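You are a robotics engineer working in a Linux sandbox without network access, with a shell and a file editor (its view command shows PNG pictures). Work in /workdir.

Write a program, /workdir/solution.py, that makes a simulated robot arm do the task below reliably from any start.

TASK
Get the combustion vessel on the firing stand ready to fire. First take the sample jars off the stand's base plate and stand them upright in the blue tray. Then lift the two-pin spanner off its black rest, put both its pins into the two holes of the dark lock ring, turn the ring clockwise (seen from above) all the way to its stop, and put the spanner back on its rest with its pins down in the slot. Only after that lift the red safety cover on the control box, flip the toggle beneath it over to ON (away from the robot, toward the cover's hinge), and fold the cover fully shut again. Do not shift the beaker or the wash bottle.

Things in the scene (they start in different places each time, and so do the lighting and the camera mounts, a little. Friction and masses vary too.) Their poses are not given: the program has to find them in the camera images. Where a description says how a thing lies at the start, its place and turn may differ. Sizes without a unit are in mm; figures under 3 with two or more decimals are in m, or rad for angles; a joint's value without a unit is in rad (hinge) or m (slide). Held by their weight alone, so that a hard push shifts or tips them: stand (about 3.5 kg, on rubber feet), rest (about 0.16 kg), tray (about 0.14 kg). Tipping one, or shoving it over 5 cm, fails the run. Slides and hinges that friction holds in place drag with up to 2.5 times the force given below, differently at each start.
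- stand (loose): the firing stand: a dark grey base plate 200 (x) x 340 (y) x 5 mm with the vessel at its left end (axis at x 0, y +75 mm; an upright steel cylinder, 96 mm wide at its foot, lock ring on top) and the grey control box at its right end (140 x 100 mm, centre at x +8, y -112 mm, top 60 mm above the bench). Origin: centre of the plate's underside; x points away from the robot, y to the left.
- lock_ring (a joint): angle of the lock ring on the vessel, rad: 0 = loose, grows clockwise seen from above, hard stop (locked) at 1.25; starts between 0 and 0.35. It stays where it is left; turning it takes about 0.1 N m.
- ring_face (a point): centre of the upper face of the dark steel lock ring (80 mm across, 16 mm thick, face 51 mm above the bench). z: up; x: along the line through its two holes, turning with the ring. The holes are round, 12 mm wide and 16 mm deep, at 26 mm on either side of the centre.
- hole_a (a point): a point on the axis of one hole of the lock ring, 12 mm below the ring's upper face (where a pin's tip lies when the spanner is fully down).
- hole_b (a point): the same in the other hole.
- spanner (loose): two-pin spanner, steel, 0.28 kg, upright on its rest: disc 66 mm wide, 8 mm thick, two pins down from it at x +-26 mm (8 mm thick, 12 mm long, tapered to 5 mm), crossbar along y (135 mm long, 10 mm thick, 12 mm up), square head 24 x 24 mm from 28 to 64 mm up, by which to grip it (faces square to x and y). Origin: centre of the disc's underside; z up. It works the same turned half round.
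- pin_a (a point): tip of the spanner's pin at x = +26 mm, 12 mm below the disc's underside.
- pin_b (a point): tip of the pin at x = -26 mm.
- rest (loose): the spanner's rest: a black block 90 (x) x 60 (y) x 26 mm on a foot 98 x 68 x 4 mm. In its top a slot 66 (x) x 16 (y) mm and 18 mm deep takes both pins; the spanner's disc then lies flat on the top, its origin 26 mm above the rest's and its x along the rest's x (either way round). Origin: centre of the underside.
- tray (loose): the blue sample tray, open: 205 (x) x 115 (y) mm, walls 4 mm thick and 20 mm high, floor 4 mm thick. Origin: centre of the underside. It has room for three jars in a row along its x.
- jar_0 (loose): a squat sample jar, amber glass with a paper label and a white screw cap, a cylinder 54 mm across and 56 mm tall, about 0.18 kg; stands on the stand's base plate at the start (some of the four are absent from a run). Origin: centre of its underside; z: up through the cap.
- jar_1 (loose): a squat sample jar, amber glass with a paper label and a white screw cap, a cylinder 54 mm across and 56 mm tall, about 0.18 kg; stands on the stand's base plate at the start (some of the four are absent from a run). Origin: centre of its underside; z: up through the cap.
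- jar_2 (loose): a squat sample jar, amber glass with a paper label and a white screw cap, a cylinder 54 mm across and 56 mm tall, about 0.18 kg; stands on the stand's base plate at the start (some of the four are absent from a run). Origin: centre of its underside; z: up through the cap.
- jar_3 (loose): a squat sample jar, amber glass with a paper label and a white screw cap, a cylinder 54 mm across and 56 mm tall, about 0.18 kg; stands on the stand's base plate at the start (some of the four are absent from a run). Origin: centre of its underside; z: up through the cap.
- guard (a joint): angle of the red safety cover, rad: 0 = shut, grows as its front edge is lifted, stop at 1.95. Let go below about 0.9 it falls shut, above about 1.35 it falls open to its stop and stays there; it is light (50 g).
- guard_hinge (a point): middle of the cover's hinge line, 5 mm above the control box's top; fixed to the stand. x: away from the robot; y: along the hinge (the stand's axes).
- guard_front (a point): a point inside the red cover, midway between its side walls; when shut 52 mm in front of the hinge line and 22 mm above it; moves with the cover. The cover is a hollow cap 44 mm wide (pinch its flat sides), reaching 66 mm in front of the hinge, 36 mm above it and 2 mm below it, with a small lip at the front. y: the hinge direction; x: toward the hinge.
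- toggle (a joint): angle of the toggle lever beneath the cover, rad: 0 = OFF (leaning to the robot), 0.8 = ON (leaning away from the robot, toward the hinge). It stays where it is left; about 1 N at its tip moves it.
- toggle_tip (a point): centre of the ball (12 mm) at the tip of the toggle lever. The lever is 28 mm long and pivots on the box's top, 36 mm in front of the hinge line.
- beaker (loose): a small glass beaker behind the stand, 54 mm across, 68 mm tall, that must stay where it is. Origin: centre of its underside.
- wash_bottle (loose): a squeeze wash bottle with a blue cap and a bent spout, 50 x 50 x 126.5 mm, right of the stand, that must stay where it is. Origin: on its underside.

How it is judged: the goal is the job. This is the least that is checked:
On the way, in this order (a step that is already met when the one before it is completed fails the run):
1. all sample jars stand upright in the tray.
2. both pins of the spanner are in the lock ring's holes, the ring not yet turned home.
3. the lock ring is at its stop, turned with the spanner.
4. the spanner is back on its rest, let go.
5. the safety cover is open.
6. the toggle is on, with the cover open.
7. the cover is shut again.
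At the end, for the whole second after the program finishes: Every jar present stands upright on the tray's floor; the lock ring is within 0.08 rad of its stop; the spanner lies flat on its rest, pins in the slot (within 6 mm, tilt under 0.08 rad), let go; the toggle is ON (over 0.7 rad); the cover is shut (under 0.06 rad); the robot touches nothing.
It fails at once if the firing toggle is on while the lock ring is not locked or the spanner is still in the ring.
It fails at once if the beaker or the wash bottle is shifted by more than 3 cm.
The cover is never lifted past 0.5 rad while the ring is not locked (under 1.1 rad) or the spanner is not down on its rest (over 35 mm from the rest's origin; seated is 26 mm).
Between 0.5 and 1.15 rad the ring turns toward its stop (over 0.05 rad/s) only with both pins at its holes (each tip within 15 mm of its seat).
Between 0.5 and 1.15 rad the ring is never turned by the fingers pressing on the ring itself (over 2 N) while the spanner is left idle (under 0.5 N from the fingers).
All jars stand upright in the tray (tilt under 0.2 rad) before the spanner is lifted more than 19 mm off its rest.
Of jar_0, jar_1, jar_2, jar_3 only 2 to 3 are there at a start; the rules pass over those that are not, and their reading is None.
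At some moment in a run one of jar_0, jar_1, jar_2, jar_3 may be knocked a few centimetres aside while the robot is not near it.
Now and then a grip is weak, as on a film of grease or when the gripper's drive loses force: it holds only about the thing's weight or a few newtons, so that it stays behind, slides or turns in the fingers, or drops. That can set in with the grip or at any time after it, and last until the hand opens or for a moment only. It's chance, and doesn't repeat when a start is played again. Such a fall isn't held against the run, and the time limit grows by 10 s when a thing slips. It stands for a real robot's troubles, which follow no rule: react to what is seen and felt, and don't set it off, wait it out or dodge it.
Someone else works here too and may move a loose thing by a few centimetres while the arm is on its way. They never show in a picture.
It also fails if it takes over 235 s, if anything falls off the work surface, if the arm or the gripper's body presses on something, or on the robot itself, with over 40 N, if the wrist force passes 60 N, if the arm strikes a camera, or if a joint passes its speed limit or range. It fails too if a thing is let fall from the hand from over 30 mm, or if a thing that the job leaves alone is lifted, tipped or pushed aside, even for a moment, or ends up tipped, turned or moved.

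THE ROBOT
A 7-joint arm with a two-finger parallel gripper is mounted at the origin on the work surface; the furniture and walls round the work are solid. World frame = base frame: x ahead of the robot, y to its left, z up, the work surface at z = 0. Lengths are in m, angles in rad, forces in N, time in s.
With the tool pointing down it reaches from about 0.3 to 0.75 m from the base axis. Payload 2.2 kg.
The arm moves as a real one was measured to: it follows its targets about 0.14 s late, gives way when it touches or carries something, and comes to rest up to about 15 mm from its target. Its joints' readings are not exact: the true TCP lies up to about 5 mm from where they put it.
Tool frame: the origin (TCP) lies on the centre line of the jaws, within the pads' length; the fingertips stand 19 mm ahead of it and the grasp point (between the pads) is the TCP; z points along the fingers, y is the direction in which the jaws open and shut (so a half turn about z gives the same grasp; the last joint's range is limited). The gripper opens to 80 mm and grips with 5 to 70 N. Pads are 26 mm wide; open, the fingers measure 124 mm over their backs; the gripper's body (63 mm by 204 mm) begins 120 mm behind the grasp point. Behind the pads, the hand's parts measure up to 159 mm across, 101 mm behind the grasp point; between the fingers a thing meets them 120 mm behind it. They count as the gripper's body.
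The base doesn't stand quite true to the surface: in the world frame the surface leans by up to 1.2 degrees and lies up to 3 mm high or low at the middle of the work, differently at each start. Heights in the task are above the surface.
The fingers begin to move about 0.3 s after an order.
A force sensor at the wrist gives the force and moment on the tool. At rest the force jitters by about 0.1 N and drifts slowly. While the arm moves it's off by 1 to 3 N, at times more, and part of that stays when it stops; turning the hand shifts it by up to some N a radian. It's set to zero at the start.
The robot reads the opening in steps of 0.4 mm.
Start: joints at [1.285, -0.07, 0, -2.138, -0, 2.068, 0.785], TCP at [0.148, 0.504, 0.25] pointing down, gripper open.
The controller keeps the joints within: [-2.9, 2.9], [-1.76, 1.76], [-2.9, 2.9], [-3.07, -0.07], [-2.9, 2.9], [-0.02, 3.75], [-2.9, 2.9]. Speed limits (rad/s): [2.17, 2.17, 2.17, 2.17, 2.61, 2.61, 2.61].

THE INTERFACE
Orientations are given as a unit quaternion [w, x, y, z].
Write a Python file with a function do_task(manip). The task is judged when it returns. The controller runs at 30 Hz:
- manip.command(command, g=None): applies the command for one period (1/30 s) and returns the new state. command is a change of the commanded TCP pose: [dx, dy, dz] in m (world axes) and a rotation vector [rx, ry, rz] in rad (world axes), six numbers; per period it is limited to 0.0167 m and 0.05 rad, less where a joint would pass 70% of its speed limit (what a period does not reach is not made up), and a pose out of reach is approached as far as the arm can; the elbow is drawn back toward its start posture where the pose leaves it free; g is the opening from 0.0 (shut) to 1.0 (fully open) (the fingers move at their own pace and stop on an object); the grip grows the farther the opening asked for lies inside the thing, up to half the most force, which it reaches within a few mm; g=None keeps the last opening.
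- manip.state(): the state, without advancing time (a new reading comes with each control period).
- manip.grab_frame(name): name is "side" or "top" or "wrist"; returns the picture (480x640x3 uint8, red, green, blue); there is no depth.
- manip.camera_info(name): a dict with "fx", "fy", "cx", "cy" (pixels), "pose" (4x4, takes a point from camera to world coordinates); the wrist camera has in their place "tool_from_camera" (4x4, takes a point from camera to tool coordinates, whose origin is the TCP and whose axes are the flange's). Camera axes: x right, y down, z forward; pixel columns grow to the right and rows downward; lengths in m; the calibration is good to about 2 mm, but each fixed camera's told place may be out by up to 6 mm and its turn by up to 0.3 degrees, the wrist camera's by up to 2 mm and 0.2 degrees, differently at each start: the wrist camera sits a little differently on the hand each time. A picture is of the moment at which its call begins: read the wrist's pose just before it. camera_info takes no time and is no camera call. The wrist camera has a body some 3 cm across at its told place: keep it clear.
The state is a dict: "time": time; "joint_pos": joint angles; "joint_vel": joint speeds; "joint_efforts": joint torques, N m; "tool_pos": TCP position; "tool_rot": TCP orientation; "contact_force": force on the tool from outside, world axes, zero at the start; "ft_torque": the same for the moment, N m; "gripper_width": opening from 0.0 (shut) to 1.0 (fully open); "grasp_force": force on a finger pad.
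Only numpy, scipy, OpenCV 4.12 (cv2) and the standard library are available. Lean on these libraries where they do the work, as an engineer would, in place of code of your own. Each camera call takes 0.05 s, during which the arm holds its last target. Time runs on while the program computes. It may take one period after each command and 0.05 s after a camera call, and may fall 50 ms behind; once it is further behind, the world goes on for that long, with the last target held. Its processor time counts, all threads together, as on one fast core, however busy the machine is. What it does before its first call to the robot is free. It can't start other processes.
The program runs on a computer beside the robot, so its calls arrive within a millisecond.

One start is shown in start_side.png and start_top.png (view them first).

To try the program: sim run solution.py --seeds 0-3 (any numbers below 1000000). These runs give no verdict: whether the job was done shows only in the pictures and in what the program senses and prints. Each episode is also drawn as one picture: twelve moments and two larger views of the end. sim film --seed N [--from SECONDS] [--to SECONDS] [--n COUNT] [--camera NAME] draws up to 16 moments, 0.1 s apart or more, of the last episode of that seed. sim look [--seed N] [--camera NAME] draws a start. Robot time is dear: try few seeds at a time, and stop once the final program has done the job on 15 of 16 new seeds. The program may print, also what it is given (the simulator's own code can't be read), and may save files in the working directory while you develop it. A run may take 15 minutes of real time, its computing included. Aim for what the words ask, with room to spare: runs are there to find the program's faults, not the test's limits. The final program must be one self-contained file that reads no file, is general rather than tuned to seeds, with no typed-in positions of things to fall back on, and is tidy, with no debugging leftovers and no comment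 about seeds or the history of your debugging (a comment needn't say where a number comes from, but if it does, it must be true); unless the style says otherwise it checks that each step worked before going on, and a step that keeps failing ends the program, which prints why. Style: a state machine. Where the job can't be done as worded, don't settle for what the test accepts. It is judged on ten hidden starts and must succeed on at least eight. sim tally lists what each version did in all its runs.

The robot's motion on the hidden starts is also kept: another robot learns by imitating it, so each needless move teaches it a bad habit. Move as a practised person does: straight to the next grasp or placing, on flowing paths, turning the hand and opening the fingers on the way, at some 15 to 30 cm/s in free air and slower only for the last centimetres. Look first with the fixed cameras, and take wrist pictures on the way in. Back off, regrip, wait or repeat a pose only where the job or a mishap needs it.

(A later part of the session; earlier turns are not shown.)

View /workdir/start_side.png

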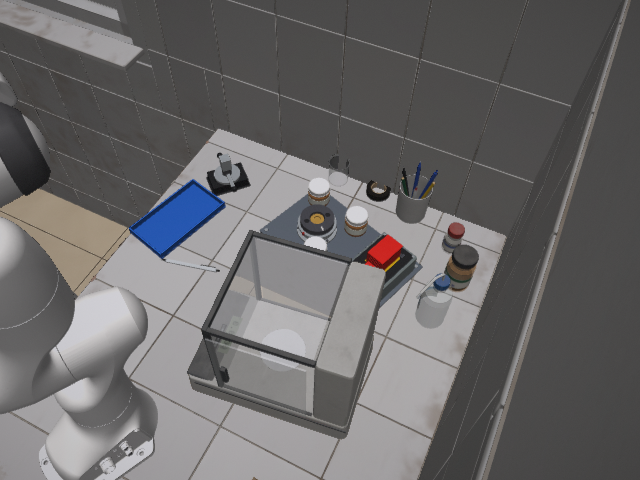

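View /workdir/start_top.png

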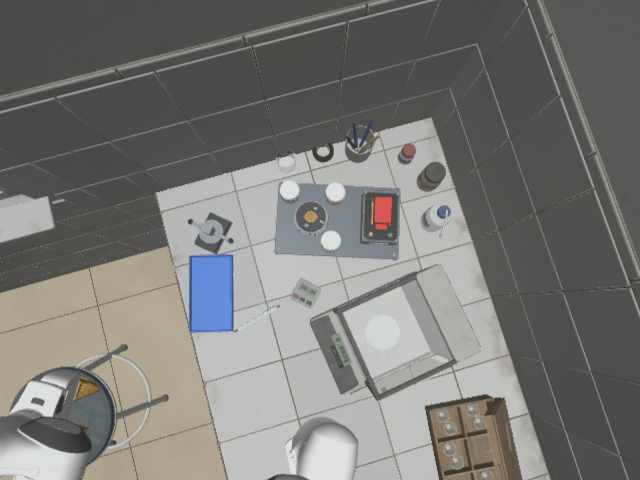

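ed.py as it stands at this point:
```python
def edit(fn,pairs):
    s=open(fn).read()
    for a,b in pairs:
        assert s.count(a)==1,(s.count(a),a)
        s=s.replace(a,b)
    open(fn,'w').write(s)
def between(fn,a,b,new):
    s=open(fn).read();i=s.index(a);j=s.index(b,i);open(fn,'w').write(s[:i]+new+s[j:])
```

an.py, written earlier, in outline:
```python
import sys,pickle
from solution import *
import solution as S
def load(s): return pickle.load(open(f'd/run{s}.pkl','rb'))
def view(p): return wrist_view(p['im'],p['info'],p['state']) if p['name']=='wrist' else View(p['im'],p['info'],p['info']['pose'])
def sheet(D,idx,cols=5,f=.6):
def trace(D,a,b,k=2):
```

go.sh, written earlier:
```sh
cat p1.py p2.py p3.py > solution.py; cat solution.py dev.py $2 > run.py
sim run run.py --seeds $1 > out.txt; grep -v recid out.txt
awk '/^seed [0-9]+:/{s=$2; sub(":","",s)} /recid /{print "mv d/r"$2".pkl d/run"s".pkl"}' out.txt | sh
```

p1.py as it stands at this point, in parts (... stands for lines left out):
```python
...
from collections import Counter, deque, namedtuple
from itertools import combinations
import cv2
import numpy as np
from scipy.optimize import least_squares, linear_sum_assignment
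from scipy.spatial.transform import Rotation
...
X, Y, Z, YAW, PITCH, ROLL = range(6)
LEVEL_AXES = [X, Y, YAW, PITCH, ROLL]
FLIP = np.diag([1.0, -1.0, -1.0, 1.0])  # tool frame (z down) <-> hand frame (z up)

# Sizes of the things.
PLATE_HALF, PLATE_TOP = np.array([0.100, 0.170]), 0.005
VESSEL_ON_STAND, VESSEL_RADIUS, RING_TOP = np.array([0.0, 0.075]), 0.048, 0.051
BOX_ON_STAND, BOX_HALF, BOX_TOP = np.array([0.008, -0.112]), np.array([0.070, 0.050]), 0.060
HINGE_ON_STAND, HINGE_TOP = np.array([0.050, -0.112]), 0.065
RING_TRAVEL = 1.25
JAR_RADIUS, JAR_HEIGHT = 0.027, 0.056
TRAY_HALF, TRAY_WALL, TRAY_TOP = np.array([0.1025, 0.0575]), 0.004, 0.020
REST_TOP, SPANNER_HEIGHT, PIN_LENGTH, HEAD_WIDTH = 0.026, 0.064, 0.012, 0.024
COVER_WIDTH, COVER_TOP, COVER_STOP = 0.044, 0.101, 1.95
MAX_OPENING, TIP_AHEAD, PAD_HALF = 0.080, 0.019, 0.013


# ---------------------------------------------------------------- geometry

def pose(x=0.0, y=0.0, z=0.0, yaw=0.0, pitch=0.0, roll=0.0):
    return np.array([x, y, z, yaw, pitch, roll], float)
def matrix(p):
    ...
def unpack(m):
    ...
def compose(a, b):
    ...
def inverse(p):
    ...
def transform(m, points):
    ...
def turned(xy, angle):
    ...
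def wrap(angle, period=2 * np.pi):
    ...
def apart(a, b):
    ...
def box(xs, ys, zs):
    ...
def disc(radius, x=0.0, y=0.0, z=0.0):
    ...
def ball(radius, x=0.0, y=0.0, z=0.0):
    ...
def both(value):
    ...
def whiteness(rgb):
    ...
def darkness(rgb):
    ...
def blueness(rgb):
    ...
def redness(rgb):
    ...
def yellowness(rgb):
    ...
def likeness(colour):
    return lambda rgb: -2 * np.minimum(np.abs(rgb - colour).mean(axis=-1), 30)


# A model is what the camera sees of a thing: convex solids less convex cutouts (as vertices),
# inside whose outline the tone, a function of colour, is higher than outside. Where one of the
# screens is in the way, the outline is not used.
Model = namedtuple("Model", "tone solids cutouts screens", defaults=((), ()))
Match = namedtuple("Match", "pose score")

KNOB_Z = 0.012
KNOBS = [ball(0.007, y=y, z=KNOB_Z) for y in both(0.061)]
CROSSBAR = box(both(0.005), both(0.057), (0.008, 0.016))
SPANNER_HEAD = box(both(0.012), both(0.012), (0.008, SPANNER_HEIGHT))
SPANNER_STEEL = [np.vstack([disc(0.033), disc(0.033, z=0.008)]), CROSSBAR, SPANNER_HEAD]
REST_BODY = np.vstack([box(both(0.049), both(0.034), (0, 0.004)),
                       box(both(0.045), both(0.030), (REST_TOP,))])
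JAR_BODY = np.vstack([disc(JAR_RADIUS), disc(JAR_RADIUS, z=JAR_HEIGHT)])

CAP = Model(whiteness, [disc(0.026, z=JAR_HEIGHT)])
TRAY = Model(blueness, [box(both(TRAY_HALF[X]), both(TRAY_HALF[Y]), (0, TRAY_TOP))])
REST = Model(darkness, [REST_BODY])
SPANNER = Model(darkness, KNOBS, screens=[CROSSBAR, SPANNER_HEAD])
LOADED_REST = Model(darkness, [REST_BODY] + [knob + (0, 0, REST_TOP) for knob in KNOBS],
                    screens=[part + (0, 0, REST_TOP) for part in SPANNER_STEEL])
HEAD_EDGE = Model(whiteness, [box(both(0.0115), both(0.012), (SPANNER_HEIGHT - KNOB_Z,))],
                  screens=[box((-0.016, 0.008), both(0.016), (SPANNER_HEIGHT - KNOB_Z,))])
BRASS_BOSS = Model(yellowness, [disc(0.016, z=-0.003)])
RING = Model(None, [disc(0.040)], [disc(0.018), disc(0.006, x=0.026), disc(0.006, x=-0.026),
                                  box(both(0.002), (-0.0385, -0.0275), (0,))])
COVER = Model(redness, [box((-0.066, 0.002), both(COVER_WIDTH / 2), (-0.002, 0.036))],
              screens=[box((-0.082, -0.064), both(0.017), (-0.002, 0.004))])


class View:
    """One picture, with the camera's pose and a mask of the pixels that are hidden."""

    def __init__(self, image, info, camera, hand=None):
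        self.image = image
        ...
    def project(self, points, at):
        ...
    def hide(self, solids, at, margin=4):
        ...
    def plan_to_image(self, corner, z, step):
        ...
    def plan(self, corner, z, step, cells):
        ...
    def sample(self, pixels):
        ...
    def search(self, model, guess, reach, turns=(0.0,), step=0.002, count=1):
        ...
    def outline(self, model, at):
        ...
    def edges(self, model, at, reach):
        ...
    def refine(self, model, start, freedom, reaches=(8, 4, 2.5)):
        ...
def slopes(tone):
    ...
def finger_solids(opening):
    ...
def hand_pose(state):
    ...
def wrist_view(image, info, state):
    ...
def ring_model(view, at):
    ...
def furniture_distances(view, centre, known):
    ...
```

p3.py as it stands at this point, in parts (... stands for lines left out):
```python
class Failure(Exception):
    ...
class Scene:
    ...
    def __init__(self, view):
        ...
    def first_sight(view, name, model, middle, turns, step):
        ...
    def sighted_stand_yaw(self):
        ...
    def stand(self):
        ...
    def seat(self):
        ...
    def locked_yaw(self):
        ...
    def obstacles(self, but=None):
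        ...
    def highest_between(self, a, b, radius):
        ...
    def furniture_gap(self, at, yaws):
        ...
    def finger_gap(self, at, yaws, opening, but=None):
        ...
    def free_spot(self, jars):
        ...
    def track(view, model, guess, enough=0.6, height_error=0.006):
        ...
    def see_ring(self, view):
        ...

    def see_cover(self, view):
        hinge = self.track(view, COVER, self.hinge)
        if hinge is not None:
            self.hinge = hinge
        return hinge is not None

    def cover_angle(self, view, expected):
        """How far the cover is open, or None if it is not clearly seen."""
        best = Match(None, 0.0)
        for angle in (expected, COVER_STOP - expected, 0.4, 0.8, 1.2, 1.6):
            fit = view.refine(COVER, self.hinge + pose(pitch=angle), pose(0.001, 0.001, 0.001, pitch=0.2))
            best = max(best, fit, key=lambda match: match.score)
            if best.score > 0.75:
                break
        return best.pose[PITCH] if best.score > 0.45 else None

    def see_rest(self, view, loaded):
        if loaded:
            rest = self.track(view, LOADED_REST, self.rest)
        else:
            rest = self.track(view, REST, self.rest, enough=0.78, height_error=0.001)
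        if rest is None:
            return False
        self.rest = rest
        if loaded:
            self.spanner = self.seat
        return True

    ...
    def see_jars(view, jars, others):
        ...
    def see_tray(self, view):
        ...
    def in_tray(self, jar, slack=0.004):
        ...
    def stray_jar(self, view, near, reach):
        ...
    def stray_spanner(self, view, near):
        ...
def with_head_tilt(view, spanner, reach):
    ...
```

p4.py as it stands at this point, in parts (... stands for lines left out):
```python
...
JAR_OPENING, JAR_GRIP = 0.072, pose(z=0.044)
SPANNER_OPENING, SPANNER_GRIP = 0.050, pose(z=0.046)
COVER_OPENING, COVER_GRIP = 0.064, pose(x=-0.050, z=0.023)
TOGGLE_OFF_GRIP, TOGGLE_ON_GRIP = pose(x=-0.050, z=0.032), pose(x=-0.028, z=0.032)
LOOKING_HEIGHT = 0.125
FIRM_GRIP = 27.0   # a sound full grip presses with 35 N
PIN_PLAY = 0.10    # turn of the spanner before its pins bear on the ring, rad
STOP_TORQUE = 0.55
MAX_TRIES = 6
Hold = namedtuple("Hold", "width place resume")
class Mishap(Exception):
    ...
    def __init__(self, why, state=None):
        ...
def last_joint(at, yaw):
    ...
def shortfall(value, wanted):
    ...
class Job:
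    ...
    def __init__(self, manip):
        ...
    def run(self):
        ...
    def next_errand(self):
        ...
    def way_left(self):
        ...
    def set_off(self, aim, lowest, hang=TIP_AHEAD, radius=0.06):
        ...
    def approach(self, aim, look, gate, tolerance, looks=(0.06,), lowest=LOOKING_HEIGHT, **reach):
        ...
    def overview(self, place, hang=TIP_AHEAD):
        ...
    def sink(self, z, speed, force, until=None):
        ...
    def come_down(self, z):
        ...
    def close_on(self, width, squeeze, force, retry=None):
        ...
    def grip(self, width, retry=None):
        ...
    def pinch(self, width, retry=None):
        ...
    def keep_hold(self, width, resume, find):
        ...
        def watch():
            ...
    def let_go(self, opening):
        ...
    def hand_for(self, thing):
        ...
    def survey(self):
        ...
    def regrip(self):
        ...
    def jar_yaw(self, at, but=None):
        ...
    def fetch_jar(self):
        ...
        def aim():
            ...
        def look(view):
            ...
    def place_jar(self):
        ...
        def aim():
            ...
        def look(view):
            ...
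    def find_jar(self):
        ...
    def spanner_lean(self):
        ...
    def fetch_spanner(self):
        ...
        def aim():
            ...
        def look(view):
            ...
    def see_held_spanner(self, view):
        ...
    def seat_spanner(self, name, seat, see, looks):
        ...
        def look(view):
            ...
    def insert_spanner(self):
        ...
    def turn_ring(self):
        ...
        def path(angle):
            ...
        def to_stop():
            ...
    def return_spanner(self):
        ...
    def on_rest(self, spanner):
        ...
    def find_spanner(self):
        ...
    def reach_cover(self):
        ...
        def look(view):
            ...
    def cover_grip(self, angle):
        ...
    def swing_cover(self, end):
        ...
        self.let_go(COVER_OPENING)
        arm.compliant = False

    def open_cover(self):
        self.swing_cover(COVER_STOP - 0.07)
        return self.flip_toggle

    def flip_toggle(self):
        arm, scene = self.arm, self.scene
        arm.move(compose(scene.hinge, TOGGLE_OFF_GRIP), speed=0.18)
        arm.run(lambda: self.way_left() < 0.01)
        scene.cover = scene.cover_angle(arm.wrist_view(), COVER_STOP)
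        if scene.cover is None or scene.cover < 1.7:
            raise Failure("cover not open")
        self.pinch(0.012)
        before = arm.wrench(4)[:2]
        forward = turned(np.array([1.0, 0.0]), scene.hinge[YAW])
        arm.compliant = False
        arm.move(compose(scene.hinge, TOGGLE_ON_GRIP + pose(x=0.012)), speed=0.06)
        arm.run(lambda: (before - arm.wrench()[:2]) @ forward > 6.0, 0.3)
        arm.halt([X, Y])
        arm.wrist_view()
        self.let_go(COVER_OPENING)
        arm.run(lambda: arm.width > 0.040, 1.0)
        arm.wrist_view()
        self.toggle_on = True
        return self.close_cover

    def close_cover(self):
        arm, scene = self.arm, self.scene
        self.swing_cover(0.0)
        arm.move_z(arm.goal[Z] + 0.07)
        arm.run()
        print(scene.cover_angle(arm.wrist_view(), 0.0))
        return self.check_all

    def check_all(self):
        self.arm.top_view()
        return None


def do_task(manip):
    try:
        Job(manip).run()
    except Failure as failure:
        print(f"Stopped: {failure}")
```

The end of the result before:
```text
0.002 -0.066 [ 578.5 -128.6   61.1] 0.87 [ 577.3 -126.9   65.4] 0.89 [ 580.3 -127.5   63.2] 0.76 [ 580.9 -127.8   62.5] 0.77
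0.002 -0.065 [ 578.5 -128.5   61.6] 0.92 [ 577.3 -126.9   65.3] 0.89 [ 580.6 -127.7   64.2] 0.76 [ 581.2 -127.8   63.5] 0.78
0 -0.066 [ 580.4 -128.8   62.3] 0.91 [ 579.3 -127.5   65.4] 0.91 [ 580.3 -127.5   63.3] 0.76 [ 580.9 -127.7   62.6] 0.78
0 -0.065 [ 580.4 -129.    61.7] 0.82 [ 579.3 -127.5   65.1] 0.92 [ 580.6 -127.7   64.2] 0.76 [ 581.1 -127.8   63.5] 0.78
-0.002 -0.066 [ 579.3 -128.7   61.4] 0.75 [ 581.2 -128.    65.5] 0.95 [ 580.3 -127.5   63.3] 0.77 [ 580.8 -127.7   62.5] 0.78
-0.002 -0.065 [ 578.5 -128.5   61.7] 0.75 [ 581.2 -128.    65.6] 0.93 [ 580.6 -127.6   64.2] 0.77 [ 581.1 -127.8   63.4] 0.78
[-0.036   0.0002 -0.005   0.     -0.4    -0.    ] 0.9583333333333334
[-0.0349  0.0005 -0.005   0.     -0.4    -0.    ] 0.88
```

```bash
cd /workdir; python3 - <<'E'
from ed import *
edit('p1.py',[('box((-0.066, 0.002), both(COVER_WIDTH / 2)','box((-0.066, -0.0005), both(0.0218)'),('[0.050, -0.112]','[0.052, -0.112]'),
('both(0.017), (-0.002, 0.004))])\n','both(0.017), (-0.002, 0.004))])\nTOGGLE = Model(whiteness, [ball(TOGGLE_BALL / 2, z=0.028)])\n'),
('MAX_OPENING, TIP_AHEAD','TOGGLE_PIVOT, TOGGLE_TRAVEL, TOGGLE_BALL = (-0.036, 0.0, -0.005), 0.8, 0.012\nMAX_OPENING, TIP_AHEAD'),
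('COVER_WIDTH, COVER_TOP, COVER_STOP = 0.044, 0.101, 1.95','COVER_WIDTH, COVER_STOP = 0.044, 1.95')])
between('p3.py','    def cover_angle','    def see_rest','''    def see_cover_angle(self, view, expected):
        best = Match(None, 0.0)
        for angle in (expected, COVER_STOP - expected, 0.4, 0.8, 1.2, 1.6):
            fit = view.refine(COVER, self.hinge + pose(pitch=angle), pose(0.001, 0.001, 0.001, pitch=0.2))
            best = max(best, fit, key=lambda match: match.score)
            if best.score > 0.65:
                break
        if best.score > 0.45:
            self.cover = float(np.clip(best.pose[PITCH], 0.0, COVER_STOP))
        return best.score > 0.45

    def toggle_angle(self, view):
        """Angle of the toggle from OFF, or None if its ball is not clearly seen."""
        upright = compose(self.hinge, pose(*TOGGLE_PIVOT))
        fits = [view.refine(TOGGLE, upright + pose(pitch=lean), pose(0.0003, 0.001, pitch=0.1), (7, 3))
                for lean in np.linspace(-TOGGLE_TRAVEL / 2, TOGGLE_TRAVEL / 2, 4)]
        best = max(fits, key=lambda match: match.score)
        return best.pose[PITCH] + TOGGLE_TRAVEL / 2 if best.score > 0.5 else None

''')
between('p4.py','    def flip_toggle','def do_task','''    def flip_toggle(self):
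        arm, scene = self.arm, self.scene
        arm.move(compose(scene.hinge, TOGGLE_OFF_GRIP), speed=0.18)
        arm.run(lambda: self.way_left() < 0.04)
        if not scene.see_cover_angle(arm.wrist_view(), COVER_STOP) or scene.cover < 1.7:
            raise Mishap("the cover did not stay open", self.open_cover)
        self.close_on(TOGGLE_BALL, 0.003, 4.0, self.release_toggle)
        before = arm.wrench(4)[:2]
        forward = turned(np.array([1.0, 0.0]), scene.hinge[YAW])
        arm.compliant = False
        arm.move(compose(scene.hinge, TOGGLE_ON_GRIP + pose(x=0.016)), speed=0.06)
        arm.run(lambda: (before - arm.wrench()[:2]) @ forward > 6.0, 0.3)
        arm.compliant = True
        arm.halt([X, Y])
        return self.release_toggle

    def release_toggle(self):
        arm, scene = self.arm, self.scene
        self.let_go(COVER_OPENING)
        arm.run(lambda: arm.width > 0.036, 1.0)
        angle = scene.toggle_angle(arm.wrist_view())
        print('toggle', angle)
        self.toggle_on = True
        return self.close_cover

    def close_cover(self):
        arm, scene = self.arm, self.scene
        self.swing_cover(0.0)
        arm.move_z(arm.goal[Z] + 0.07)
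        arm.run()
        if not scene.see_cover_angle(arm.wrist_view(), 0.0) or scene.cover > 0.12:
            raise Mishap("the cover is not shut")
        return self.check_all

    def check_all(self):
        self.arm.top_view()
        return None


''')
E
sh go.sh 5; python3 an.py 5 | tail -32; python3 -c "
from an import *
D=load(5);t=[e[0] for e in D['ev'] if e[1]=='flip_toggle'][0];trace(D,t,t+8,3);n=len(D['pics']);sheet(D,range(n-6,n),3,1);print(max(l['joint_pos'][6] for l in D['log']))"
```

View /workdir/pics/a.png

View /workdir/pics/b.png

```text
seed 5: ran (47.17 s, 0.58 s of it while the program computed)
  peaks (forces smoothed over 0.04 s; joint_speed as a share of its limit): {'wrist_N': 8.26, 'joint_speed': 0.53}
  printed:
    toggle 0.8166986648899206
    end 45.6
seed 5 drawn, picture: /workdir/pics/film_21_5.png
1 run
8 14.8 TRAY [396.9 280.9  -1.5 -29.2   0.    0. ] 1.00
8 14.8 CAP [478.1 284.3   2.5   0.    0.    0. ] 0.44
9 15.2 TRAY [397.7 280.4  -0.7 -32.2   0.    0. ] 0.98
9 15.2 CAP [462.7 276.4   3.3   0.    0.    0. ] 0.87
10 17.0 CAP [392.  280.2   4.3   0.    0.    0. ] 1.00
11 18.3 LOADED_REST [609.8 283.7  -1.3 -63.3   0.    0. ] 0.99
12 18.6 LOADED_REST [608.5 283.9  -2.3 -63.3   0.    0. ] 0.90
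13 21.1 SPANNER [ 602.1  192.4   78.  -274.9    7.2   -8. ] 0.74
13 21.1 HEAD_EDGE [ 602.2  192.4   90.  -274.9   26.4   -8. ] 1.00
13 21.1 RING [ 584.3   71.    49.  -613.7    0.     0. ] 0.98
14 21.3 SPANNER [ 593.5  137.1   82.2 -404.3   23.8   -4. ] 0.80
14 21.3 HEAD_EDGE [ 593.8  137.    94.2 -404.3   30.4   -4. ] 1.00
14 21.3 RING [ 583.9   71.5   48.7 -617.     0.     0. ] 0.97
15 21.6 SPANNER [ 583.1   88.    83.2 -543.7   15.8    0.3] 1.00
15 21.6 HEAD_EDGE [ 583.2   87.9   95.2 -543.7   16.2    0.3] 1.00
16 29.3 SPANNER [ 606.9  270.6   73.9 -186.4   -0.4    0. ] 1.00
16 29.3 HEAD_EDGE [ 606.9  270.6   85.9 -186.4   -0.1    0. ] 1.00
16 29.3 REST [607.8 284.4  -2.9 -64.5   0.    0. ] 0.96
17 30.9 SPANNER [609.9 283.3  25.1 -67.8   0.    0. ] 1.00
18 32.7 RING [  583.8    71.6    47.7 -1845.2     0.      0. ] 0.98
18 32.7 COVER [ 581.5 -123.    61.7 -283.1    0.     0. ] 0.00
18 32.7 COVER [ 512.5 -192.    61.7 -583.1    0.     0. ] 0.00
19 33.3 RING [  583.7    72.6    48.3 -1851.3     0.      0. ] 0.97
19 33.3 COVER [ 579.1 -121.5   56.7 -273.5    0.     0. ] 0.84
19 33.3 COVER [ 579.1 -121.5   56.7 -273.3    0.     0. ] 0.84
20 33.8 COVER [ 579.2 -120.8   59.2 -278.9    0.     0. ] 0.89
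21 37.6 COVER [ 580.4 -121.2   59.6 -278.9 1963.     0. ] 0.93
22 41.2 TOGGLE [ 544.6 -110.9   54.2 -278.9 -400.     0. ] 0.00
22 41.2 TOGGLE [ 544.6 -110.9   54.2 -278.9 -133.3    0. ] 0.00
22 41.2 TOGGLE [ 544.6 -110.9   54.2 -278.9  133.3    0. ] 0.00
22 41.2 TOGGLE [ 544.6 -110.4   54.2 -278.9  416.7    0. ] 0.67
23 45.5 COVER [ 579.4 -120.8   57.  -278.9   61.7    0. ] 0.98
37.18 open_cov 1 [ 616.8 -132.7   98.9 -281.9    2.    -0.5] [-1.9  1.6  0.9  3.  -2.   0.5] [ 0.2 -0.1  0.1] -0.02 w49.6 g64.0 F0.0
37.28 flip_tog 0 [ 615.4 -136.1   97.4 -284.9    4.6   -3.1] [-2.7  5.7  2.3  5.9 -4.6  3.1] [ 0.2 -0.7  0.2] -0.01 w59.1 g64.0 F0.0
37.38 flip_tog 0 [ 614.8 -137.2   96.8 -285.7    5.5   -3.5] [-9.9  9.1  2.   6.8 -5.5  3.5] [ 0.6 -0.8  0.3] -0.02 w63.4 g64.0 F0.0
37.48 flip_tog 0 [ 612.9 -134.9   95.  -283.2    9.5   -2.4] [-20.9  10.4   2.5   4.3  -9.5   2.4] [ 1.2 -0.7  0.1] -0.01 w63.8 g64.0 F0.0
37.58 flip_tog 0 [ 607.  -130.8   91.6 -279.4   10.4   -0.6] [-31.2  11.    4.2   0.5 -10.4   0.6] [ 1.5 -0.4  0. ] -0.01 w63.8 g64.0 F0.0
37.73 flip_tog 0 [ 588.1 -124.5   88.9 -274.2    8.8    0.3] [-32.1  10.4   4.9  -4.7  -8.8  -0.3] [-0.1 -0.  -0.2] -0.01 w63.8 g9.0 F0.0
37.83 flip_tog 0 [ 573.2 -120.6   90.  -271.9    7.5    1. ] [-30.6  10.3   2.3  -7.1  -7.5  -1. ] [ 0.1 -0.6 -0.1] -0.02 w63.8 g9.0 F0.0
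37.93 flip_tog 0 [ 557.8 -116.3   91.6 -268.8    5.     1.8] [-23.7   8.4  -0.1 -10.2  -5.   -1.8] [ 0.3  0.3 -0.1] -0.02 w63.8 g9.0 F0.0
38.03 flip_tog 0 [ 545.1 -112.3   92.9 -266.9    2.5    2.2] [-13.9   5.2  -1.7 -12.   -2.5  -2.2] [-0.6 -0.2 -0.1] -0.01 w63.0 g9.0 F0.0
38.13 flip_tog 0 [ 536.8 -109.4   93.5 -269.3    0.2    1.5] [-5.6  2.3 -2.3 -9.6 -0.2 -1.5] [-0.4 -0.4  0.4] -0.02 w54.7 g9.0 F0.0
38.23 flip_tog 0 [ 532.6 -107.6   93.1 -272.4   -1.1    0.7] [-1.5  0.6 -1.8 -6.5  1.1 -0.7] [-0.1 -0.4  0.4] -0.00 w45.2 g9.0 F0.0
38.33 flip_tog 0 [ 531.1 -106.8   91.8 -275.    -0.8    0.2] [ 0.1 -0.2 -0.6 -3.9  0.8 -0.2] [ 0.6 -0.3 -0.5] -0.01 w35.3 g9.0 F0.0
38.43 flip_tog 0 [ 530.5 -106.6   91.3 -277.    -0.2    0. ] [ 0.7 -0.4 -0.  -2.   0.2 -0. ] [ 0.4 -0.3 -0.2] -0.01 w25.4 g9.0 F0.0
38.53 flip_tog 0 [ 530.6 -106.6   91.3 -278.2   -0.5    0.1] [ 0.6 -0.4 -0.1 -0.7  0.5 -0.1] [ 0.4 -0.4 -0.1] -0.03 w15.5 g9.0 F0.0
38.63 flip_tog 1 [ 530.9 -105.4   91.3 -277.5   -0.8    0.5] [ 0.2 -1.6 -0.1 -1.4  0.8 -0.5] [ 0.8  0.6 -0.2] 0.00 w9.9 g9.0 F1.1
38.73 flip_tog 1 [ 531.  -105.2   91.3 -277.5   -0.9   -0.5] [ 0.2 -1.8 -0.1 -1.5  0.9  0.5] [ 0.2 -0.5 -0.1] -0.00 w9.1 g9.0 F2.8
38.83 flip_tog 1 [ 531.  -105.2   91.3 -277.5   -0.9   -0.5] [ 0.2 -1.8 -0.1 -1.4  0.9  0.5] [ 0.2 -0.6 -0.1] -0.00 w9.1 g9.0 F3.1
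38.93 flip_tog 1 [ 531.  -105.2   91.3 -277.5   -0.9   -0.5] [ 0.2 -1.8 -0.1 -1.5  0.9  0.5] [ 0.3 -0.5  0.1] -0.01 w9.1 g9.0 F3.1
39.03 flip_tog 1 [ 531.  -105.2   91.3 -277.5   -0.9   -0.5] [ 0.2 -1.8 -0.1 -1.4  0.9  0.5] [ 0.2 -0.5  0. ] -0.01 w9.1 g9.0 F3.1
39.13 flip_tog 1 [ 531.  -105.2   91.3 -277.5   -0.9   -0.5] [ 0.2 -1.8 -0.1 -1.4  0.9  0.5] [ 0.3 -0.5  0. ] -0.00 w9.1 g9.0 F3.1
39.23 flip_tog 0 [ 531.  -105.2   91.3 -277.5   -0.9   -0.5] [ 0.4 -1.9 -0.1 -1.4  0.9  0.5] [ 0.3 -0.5 -0. ] 0.00 w9.1 g9.0 F3.1
39.33 flip_tog 0 [ 531.  -105.3   91.3 -277.7   -0.9   -0.5] [ 1.9 -2.3 -0.1 -1.3  0.9  0.5] [0.4 0.3 0. ] 0.00 w9.1 g9.0 F3.1
39.43 flip_tog 0 [ 531.  -105.3   91.3 -277.8   -0.9   -0.5] [ 4.9 -3.  -0.1 -1.1  0.9  0.5] [0.6 0.6 0.1] 0.00 w9.1 g9.0 F3.1
39.53 flip_tog 0 [ 531.1 -105.4   91.4 -277.9   -1.1   -0.5] [ 9.  -4.2 -0.2 -1.   1.1  0.5] [-0.1  1.5 -0.8] 0.00 w9.1 g9.0 F3.2
39.63 flip_tog 0 [ 531.6 -105.6   91.6 -278.1   -1.9   -0.4] [13.8 -5.5 -0.4 -0.9  1.9  0.4] [-1.3  2.4 -1.4] 0.02 w9.1 g9.0 F3.2
39.73 flip_tog 0 [ 534.  -106.4   92.4 -278.5   -2.4   -0.5] [17.1 -6.4 -1.2 -0.4  2.4  0.5] [-1.9  3.  -0.5] 0.00 w9.1 g9.0 F3.3
39.83 flip_tog 0 [ 538.8 -107.9   93.5 -279.3   -1.3   -0.9] [17.7 -6.5 -2.2  0.3  1.3  0.9] [-1.8  3.4 -0.5] 0.01 w9.1 g9.0 F3.3
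39.93 flip_tog 0 [ 545.3 -109.8   93.6 -280.2   -0.7   -1.5] [16.  -5.9 -2.4  1.2  0.7  1.5] [-1.3  3.9  0.4] 0.02 w9.1 g9.0 F3.4
40.03 flip_tog 0 [ 551.8 -111.7   92.4 -281.     0.1   -2. ] [13.1 -5.  -1.2  2.  -0.1  2. ] [-1.5  4.6  0.1] 0.02 w9.1 g9.0 F3.5
40.13 flip_tog 0 [ 556.3 -113.    90.7 -281.6    4.    -2.4] [10.7 -4.3  0.5  2.7 -4.   2.4] [-2.6  5.3  1.8] 0.02 w9.1 g9.0 F3.6
40.23 flip_tog 0 [ 558.8 -113.8   90.1 -282.2    8.7   -2.5] [ 8.9 -3.7  1.1  3.3 -8.7  2.5] [-3.5  5.7  0.8] 0.01 w9.1 g9.0 F3.6
40.33 flip_tog 0 [ 560.7 -114.4   89.8 -282.7    9.    -2.1] [ 7.  -3.1  1.4  3.8 -9.   2.1] [-3.7  5.9  0.3] 0.01 w9.1 g9.0 F3.7
40.43 flip_tog 0 [ 562.4 -114.9   89.7 -283.2    7.7   -1.6] [ 5.3 -2.6  1.5  4.3 -7.7  1.6] [-3.8  6.  -0.2] -0.02 w9.1 g9.0 F3.7
40.53 flip_tog 0 [ 563.7 -115.3   89.7 -283.5    6.6   -1.2] [ 4.  -2.2  1.5  4.6 -6.6  1.2] [-3.7  6.4 -0.3] -0.03 w9.1 g9.0 F3.8
40.63 release_ 1 [ 564.6 -115.6   89.7 -283.8    5.8   -0.8] [-0.5  0.1  1.5  4.9 -5.8  0.8] [-3.1  6.2 -0.4] -0.03 w9.1 g64.0 F3.8
40.73 release_ 1 [ 564.6 -115.5   89.7 -283.8    5.8   -0.6] [-0.5  0.1  1.5  4.9 -5.8  0.6] [-3.4  6.  -0.3] -0.03 w9.1 g64.0 F3.7
40.83 release_ 1 [ 564.6 -115.5   89.7 -283.8    5.8   -0.6] [-0.5  0.1  1.5  4.9 -5.8  0.6] [-3.5  5.8 -0.4] -0.01 w9.1 g64.0 F3.6
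40.93 release_ 1 [ 565.3 -116.3   90.1 -284.8    3.4   -0.4] [-1.2  0.8  1.1  5.9 -3.4  0.4] [-0.   1.  -0.4] -0.01 w12.3 g64.0 F0.2
41.03 release_ 1 [ 568.5 -121.1   92.4 -289.1   -7.7    0.5] [-4.4  5.7 -1.1 10.1  7.7 -0.5] [ 0.3 -0.6  0.1] -0.01 w21.4 g64.0 F0.0
41.13 release_ 1 [ 570.  -125.9   94.2 -292.2  -12.9    0.8] [-6.  10.4 -3.  13.3 12.9 -0.8] [ 0.3 -0.4  0.6] -0.01 w31.3 g64.0 F0.0
41.28 close_co 1 [ 570.5 -128.4   95.  -294.2  -14.7    0.9] [-6.4 12.9 -3.8 15.2 14.7 -0.9] [ 0.4 -0.3  0. ] -0.01 w46.0 g64.0 F0.0
41.38 close_co 0 [ 570.5 -128.3   95.  -294.1  -14.7    1. ] [-6.2 12.8 -3.8 15.2 14.7 -1. ] [-1.3 -1.8  0.6] -0.02 w55.9 g64.0 F1.2
41.48 close_co 0 [ 569.7 -127.8   94.6 -290.6  -11.7    0.2] [-2.  11.2 -2.9 11.6 11.7 -0.2] [ 0.7 -0.5  0.6] 0.02 w63.0 g64.0 F0.6
41.58 close_co 0 [ 570.4 -123.9   93.7 -284.4  -10.2    1.9] [ 5.3  4.9 -1.2  5.5 10.2 -1.9] [-0.1 -0.5 -0.1] 0.00 w63.8 g64.0 F0.0
41.68 close_co 0 [ 573.7 -121.3   93.2 -279.4  -10.2    3.3] [13.4 -1.2  0.6  0.5 10.2 -3.3] [-0.4  0.2 -0.4] 0.00 w63.8 g64.0 F0.0
41.78 close_co 0 [ 581.  -122.    94.2 -278.2   -8.     3.4] [18.3 -4.2  0.9 -0.7  8.  -3.4] [-0.5 -0.4  0.1] -0.01 w63.8 g64.0 F0.0
41.88 close_co 0 [ 592.2 -124.3   96.2 -278.    -5.8    3.1] [17.4 -5.   0.1 -0.9  5.8 -3.1] [-0.  -0.   0.5] -0.02 w63.8 g64.0 F0.0
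41.98 close_co 0 [ 604.4 -126.9   97.1 -277.8   -4.3    2.8] [11.5 -4.4 -0.1 -1.1  4.3 -2.8] [ 0.5 -0.2  0.4] -0.00 w63.8 g43.4 F0.0
42.08 close_co 0 [ 614.1 -129.2   96.1 -278.    -2.4    2.3] [ 3.4 -2.6  1.1 -0.9  2.4 -2.3] [ 0.6 -0.4  0.4] -0.00 w63.8 g43.4 F0.0
42.18 close_co 0 [ 619.6 -131.2   93.9 -278.9    0.     1.5] [-2.  -0.6  3.2 -0.  -0.  -1.5] [ 0.7 -0.5  0.4] 0.00 w63.8 g43.4 F0.0
42.28 close_co 0 [ 621.3 -132.4   92.6 -279.8    2.     0.7] [-3.7  0.6  4.5  0.9 -2.  -0.7] [ 0.4 -0.3 -0.4] -0.00 w63.0 g43.4 F0.0
42.38 close_co 0 [ 621.5 -132.8   92.9 -279.9    2.     0.1] [-3.9  1.   4.3  1.  -2.  -0.1] [ 0.  -0.3  0.1] -0.00 w54.7 g43.4 F0.0
42.48 close_co 0 [ 621.5 -132.9   92.9 -279.6    1.8   -0.2] [-4.   1.1  4.2  0.7 -1.8  0.2] [ 1.4  3.5 -0.6] -0.06 w46.0 g43.4 F2.4
42.58 close_co 1 [ 621.9 -131.5   92.9 -277.2    1.9    0.4] [-4.3 -0.3  4.2 -1.8 -1.9 -0.4] [0.2 0.3 0.1] 0.00 w43.6 g43.4 F1.4
42.68 close_co 0 [ 621.9 -131.5   93.  -277.3    1.8    0.3] [-4.5 -0.2  4.4 -1.7 -1.8 -0.3] [ 0.3  0.9 -0.1] -0.02 w43.6 g43.4 F3.7
42.78 close_co 0 [ 621.8 -131.5   93.1 -277.2    1.9    0.4] [-5.7  0.1  5.6 -1.7 -1.9 -0.4] [ 0.3  1.1 -1.1] -0.04 w43.6 g43.4 F3.9
42.88 close_co 0 [ 621.4 -131.4   93.8 -277.2    3.     0.3] [-7.9  0.8  7.4 -1.7 -3.  -0.3] [ 0.4  1.3 -3.2] -0.09 w43.6 g43.4 F3.9
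42.98 close_co 0 [ 620.5 -131.2   94.9 -277.3    2.8    0.3] [-11.4   1.9   9.7  -1.7  -2.8  -0.3] [ 1.1  1.9 -3.3] -0.09 w43.6 g43.4 F3.9
43.08 close_co 0 [ 617.8 -130.6   97.9 -277.3    2.     0.6] [-15.    3.   10.7  -1.7  -2.   -0.6] [ 1.8  2.7 -3.3] -0.09 w43.6 g43.4 F4.0
43.18 close_co 0 [ 613.  -129.2  102.4 -276.9    1.2    1. ] [-18.4   4.    9.5  -2.   -1.2  -1. ] [ 2.2  2.  -3.4] -0.09 w43.6 g43.4 F4.1
43.28 close_co 0 [ 605.7 -127.3  107.6 -276.4    1.8    1.5] [-20.9   4.9   6.3  -2.5  -1.8  -1.5] [ 2.3  2.  -3.1] -0.10 w43.6 g43.4 F4.1
43.38 close_co 0 [ 596.5 -124.7  112.1 -275.7    3.4    2. ] [-22.3   5.3   1.9  -3.3  -3.4  -2. ] [ 2.7  1.7 -3.4] -0.08 w43.6 g43.4 F4.0
43.48 close_co 0 [ 586.9 -122.   114.7 -274.8    0.8    2.8] [-23.3   5.7  -3.   -4.1  -0.8  -2.8] [ 2.9  2.3 -1.9] -0.08 w43.6 g43.4 F3.8
43.58 close_co 0 [ 577.  -119.1  115.2 -274.8   -3.6    3.5] [-23.2   5.6  -7.7  -4.1   3.6  -3.5] [ 3.3  1.5 -0.9] -0.06 w43.6 g43.4 F3.7
43.68 close_co 0 [ 566.7 -116.1  113.5 -276.5   -5.3    2.9] [-20.8   4.9 -11.5  -2.4   5.3  -2.9] [3.3 1.  0.2] -0.06 w43.6 g43.4 F3.8
43.78 close_co 0 [ 556.9 -113.2  109.5 -278.2   -4.7    0.9] [-17.1   3.7 -13.5  -0.7   4.7  -0.9] [2.3 1.7 1.2] -0.06 w43.6 g43.4 F3.9
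43.88 close_co 0 [ 548.6 -110.8  103.9 -279.3   -3.    -0.3] [-12.9   2.5 -13.4   0.4   3.    0.3] [2.6 1.9 1.3] -0.06 w43.6 g43.4 F4.0
43.98 close_co 0 [ 542.2 -108.9   97.6 -279.4   -0.8   -0.5] [ -9.1   1.3 -11.5   0.5   0.8   0.5] [2.5 1.8 1.3] -0.07 w43.6 g43.4 F4.0
44.08 close_co 0 [ 537.9 -107.5   92.  -278.9    0.2   -0.5] [-6.1  0.3 -8.6 -0.  -0.2  0.5] [2.8 1.8 0.5] -0.06 w43.6 g43.4 F3.9
44.18 close_co 0 [ 535.4 -106.8   88.3 -278.5   -1.4   -0.2] [-4.2 -0.3 -6.  -0.4  1.4  0.2] [3.3 2.3 0.6] -0.07 w43.6 g43.4 F3.9
44.28 close_co 0 [ 534.2 -106.4   86.2 -278.3   -3.1   -0.1] [-3.  -0.6 -4.  -0.6  3.1  0.1] [4.1 2.4 0.4] -0.07 w43.6 g43.4 F3.9
44.38 close_co 1 [ 533.7 -106.3   85.3 -278.3   -3.9    0. ] [-2.5 -0.7 -3.  -0.7  3.9 -0. ] [4.4 2.7 0.2] -0.07 w43.6 g64.0 F4.0
44.48 close_co 1 [ 533.6 -106.3   85.1 -278.2   -4.1    0. ] [-2.4 -0.8 -2.8 -0.7  4.1 -0. ] [4.1 2.6 0.5] -0.07 w43.6 g64.0 F3.9
44.58 close_co 1 [ 533.6 -106.2   85.1 -278.2   -4.2    0. ] [-2.4 -0.8 -2.9 -0.7  4.2 -0. ] [4.1 2.6 0.4] -0.06 w43.6 g64.0 F3.9
44.68 close_co 1 [ 533.5 -106.3   85.  -278.1   -4.1   -0.1] [-2.3 -0.8 -2.8 -0.9  4.1  0.1] [1.3 0.1 0.7] -0.02 w44.8 g64.0 F0.1
44.78 close_co 0 [ 530.6 -107.7   83.2 -277.3    0.6   -3.6] [ 0.5  0.7 -0.8 -1.6 -0.6  3.6] [ 0.7 -0.7  0.2] 0.01 w52.7 g64.0 F0.0
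44.88 close_co 0 [ 527.9 -108.5   81.4 -279.2    5.1   -4.8] [ 3.3  1.5  4.9  0.3 -5.1  4.8] [-0.2 -0.2 -0.1] -0.03 w61.5 g64.0 F0.0
44.98 close_co 0 [ 527.8 -108.7   81.9 -279.5    4.6   -4.8] [ 3.4  1.7 13.7  0.6 -4.6  4.8] [ 0.2 -0.1 -0.6] -0.01 w63.8 g64.0 F0.0
45.08 close_co 0 [ 527.8 -108.7   86.4 -279.5    3.2   -4.7] [ 3.4  1.7 22.6  0.6 -3.2  4.7] [ 0.3  0.1 -1. ] -0.02 w63.8 g64.0 F0.0
45.18 close_co 0 [ 527.4 -108.6   96.6 -279.6    3.1   -4.5] [ 3.7  1.6 27.5  0.7 -3.1  4.5] [-0.4 -0.2 -1.2] -0.01 w63.8 g64.0 F0.0
2.7835626163144207
```

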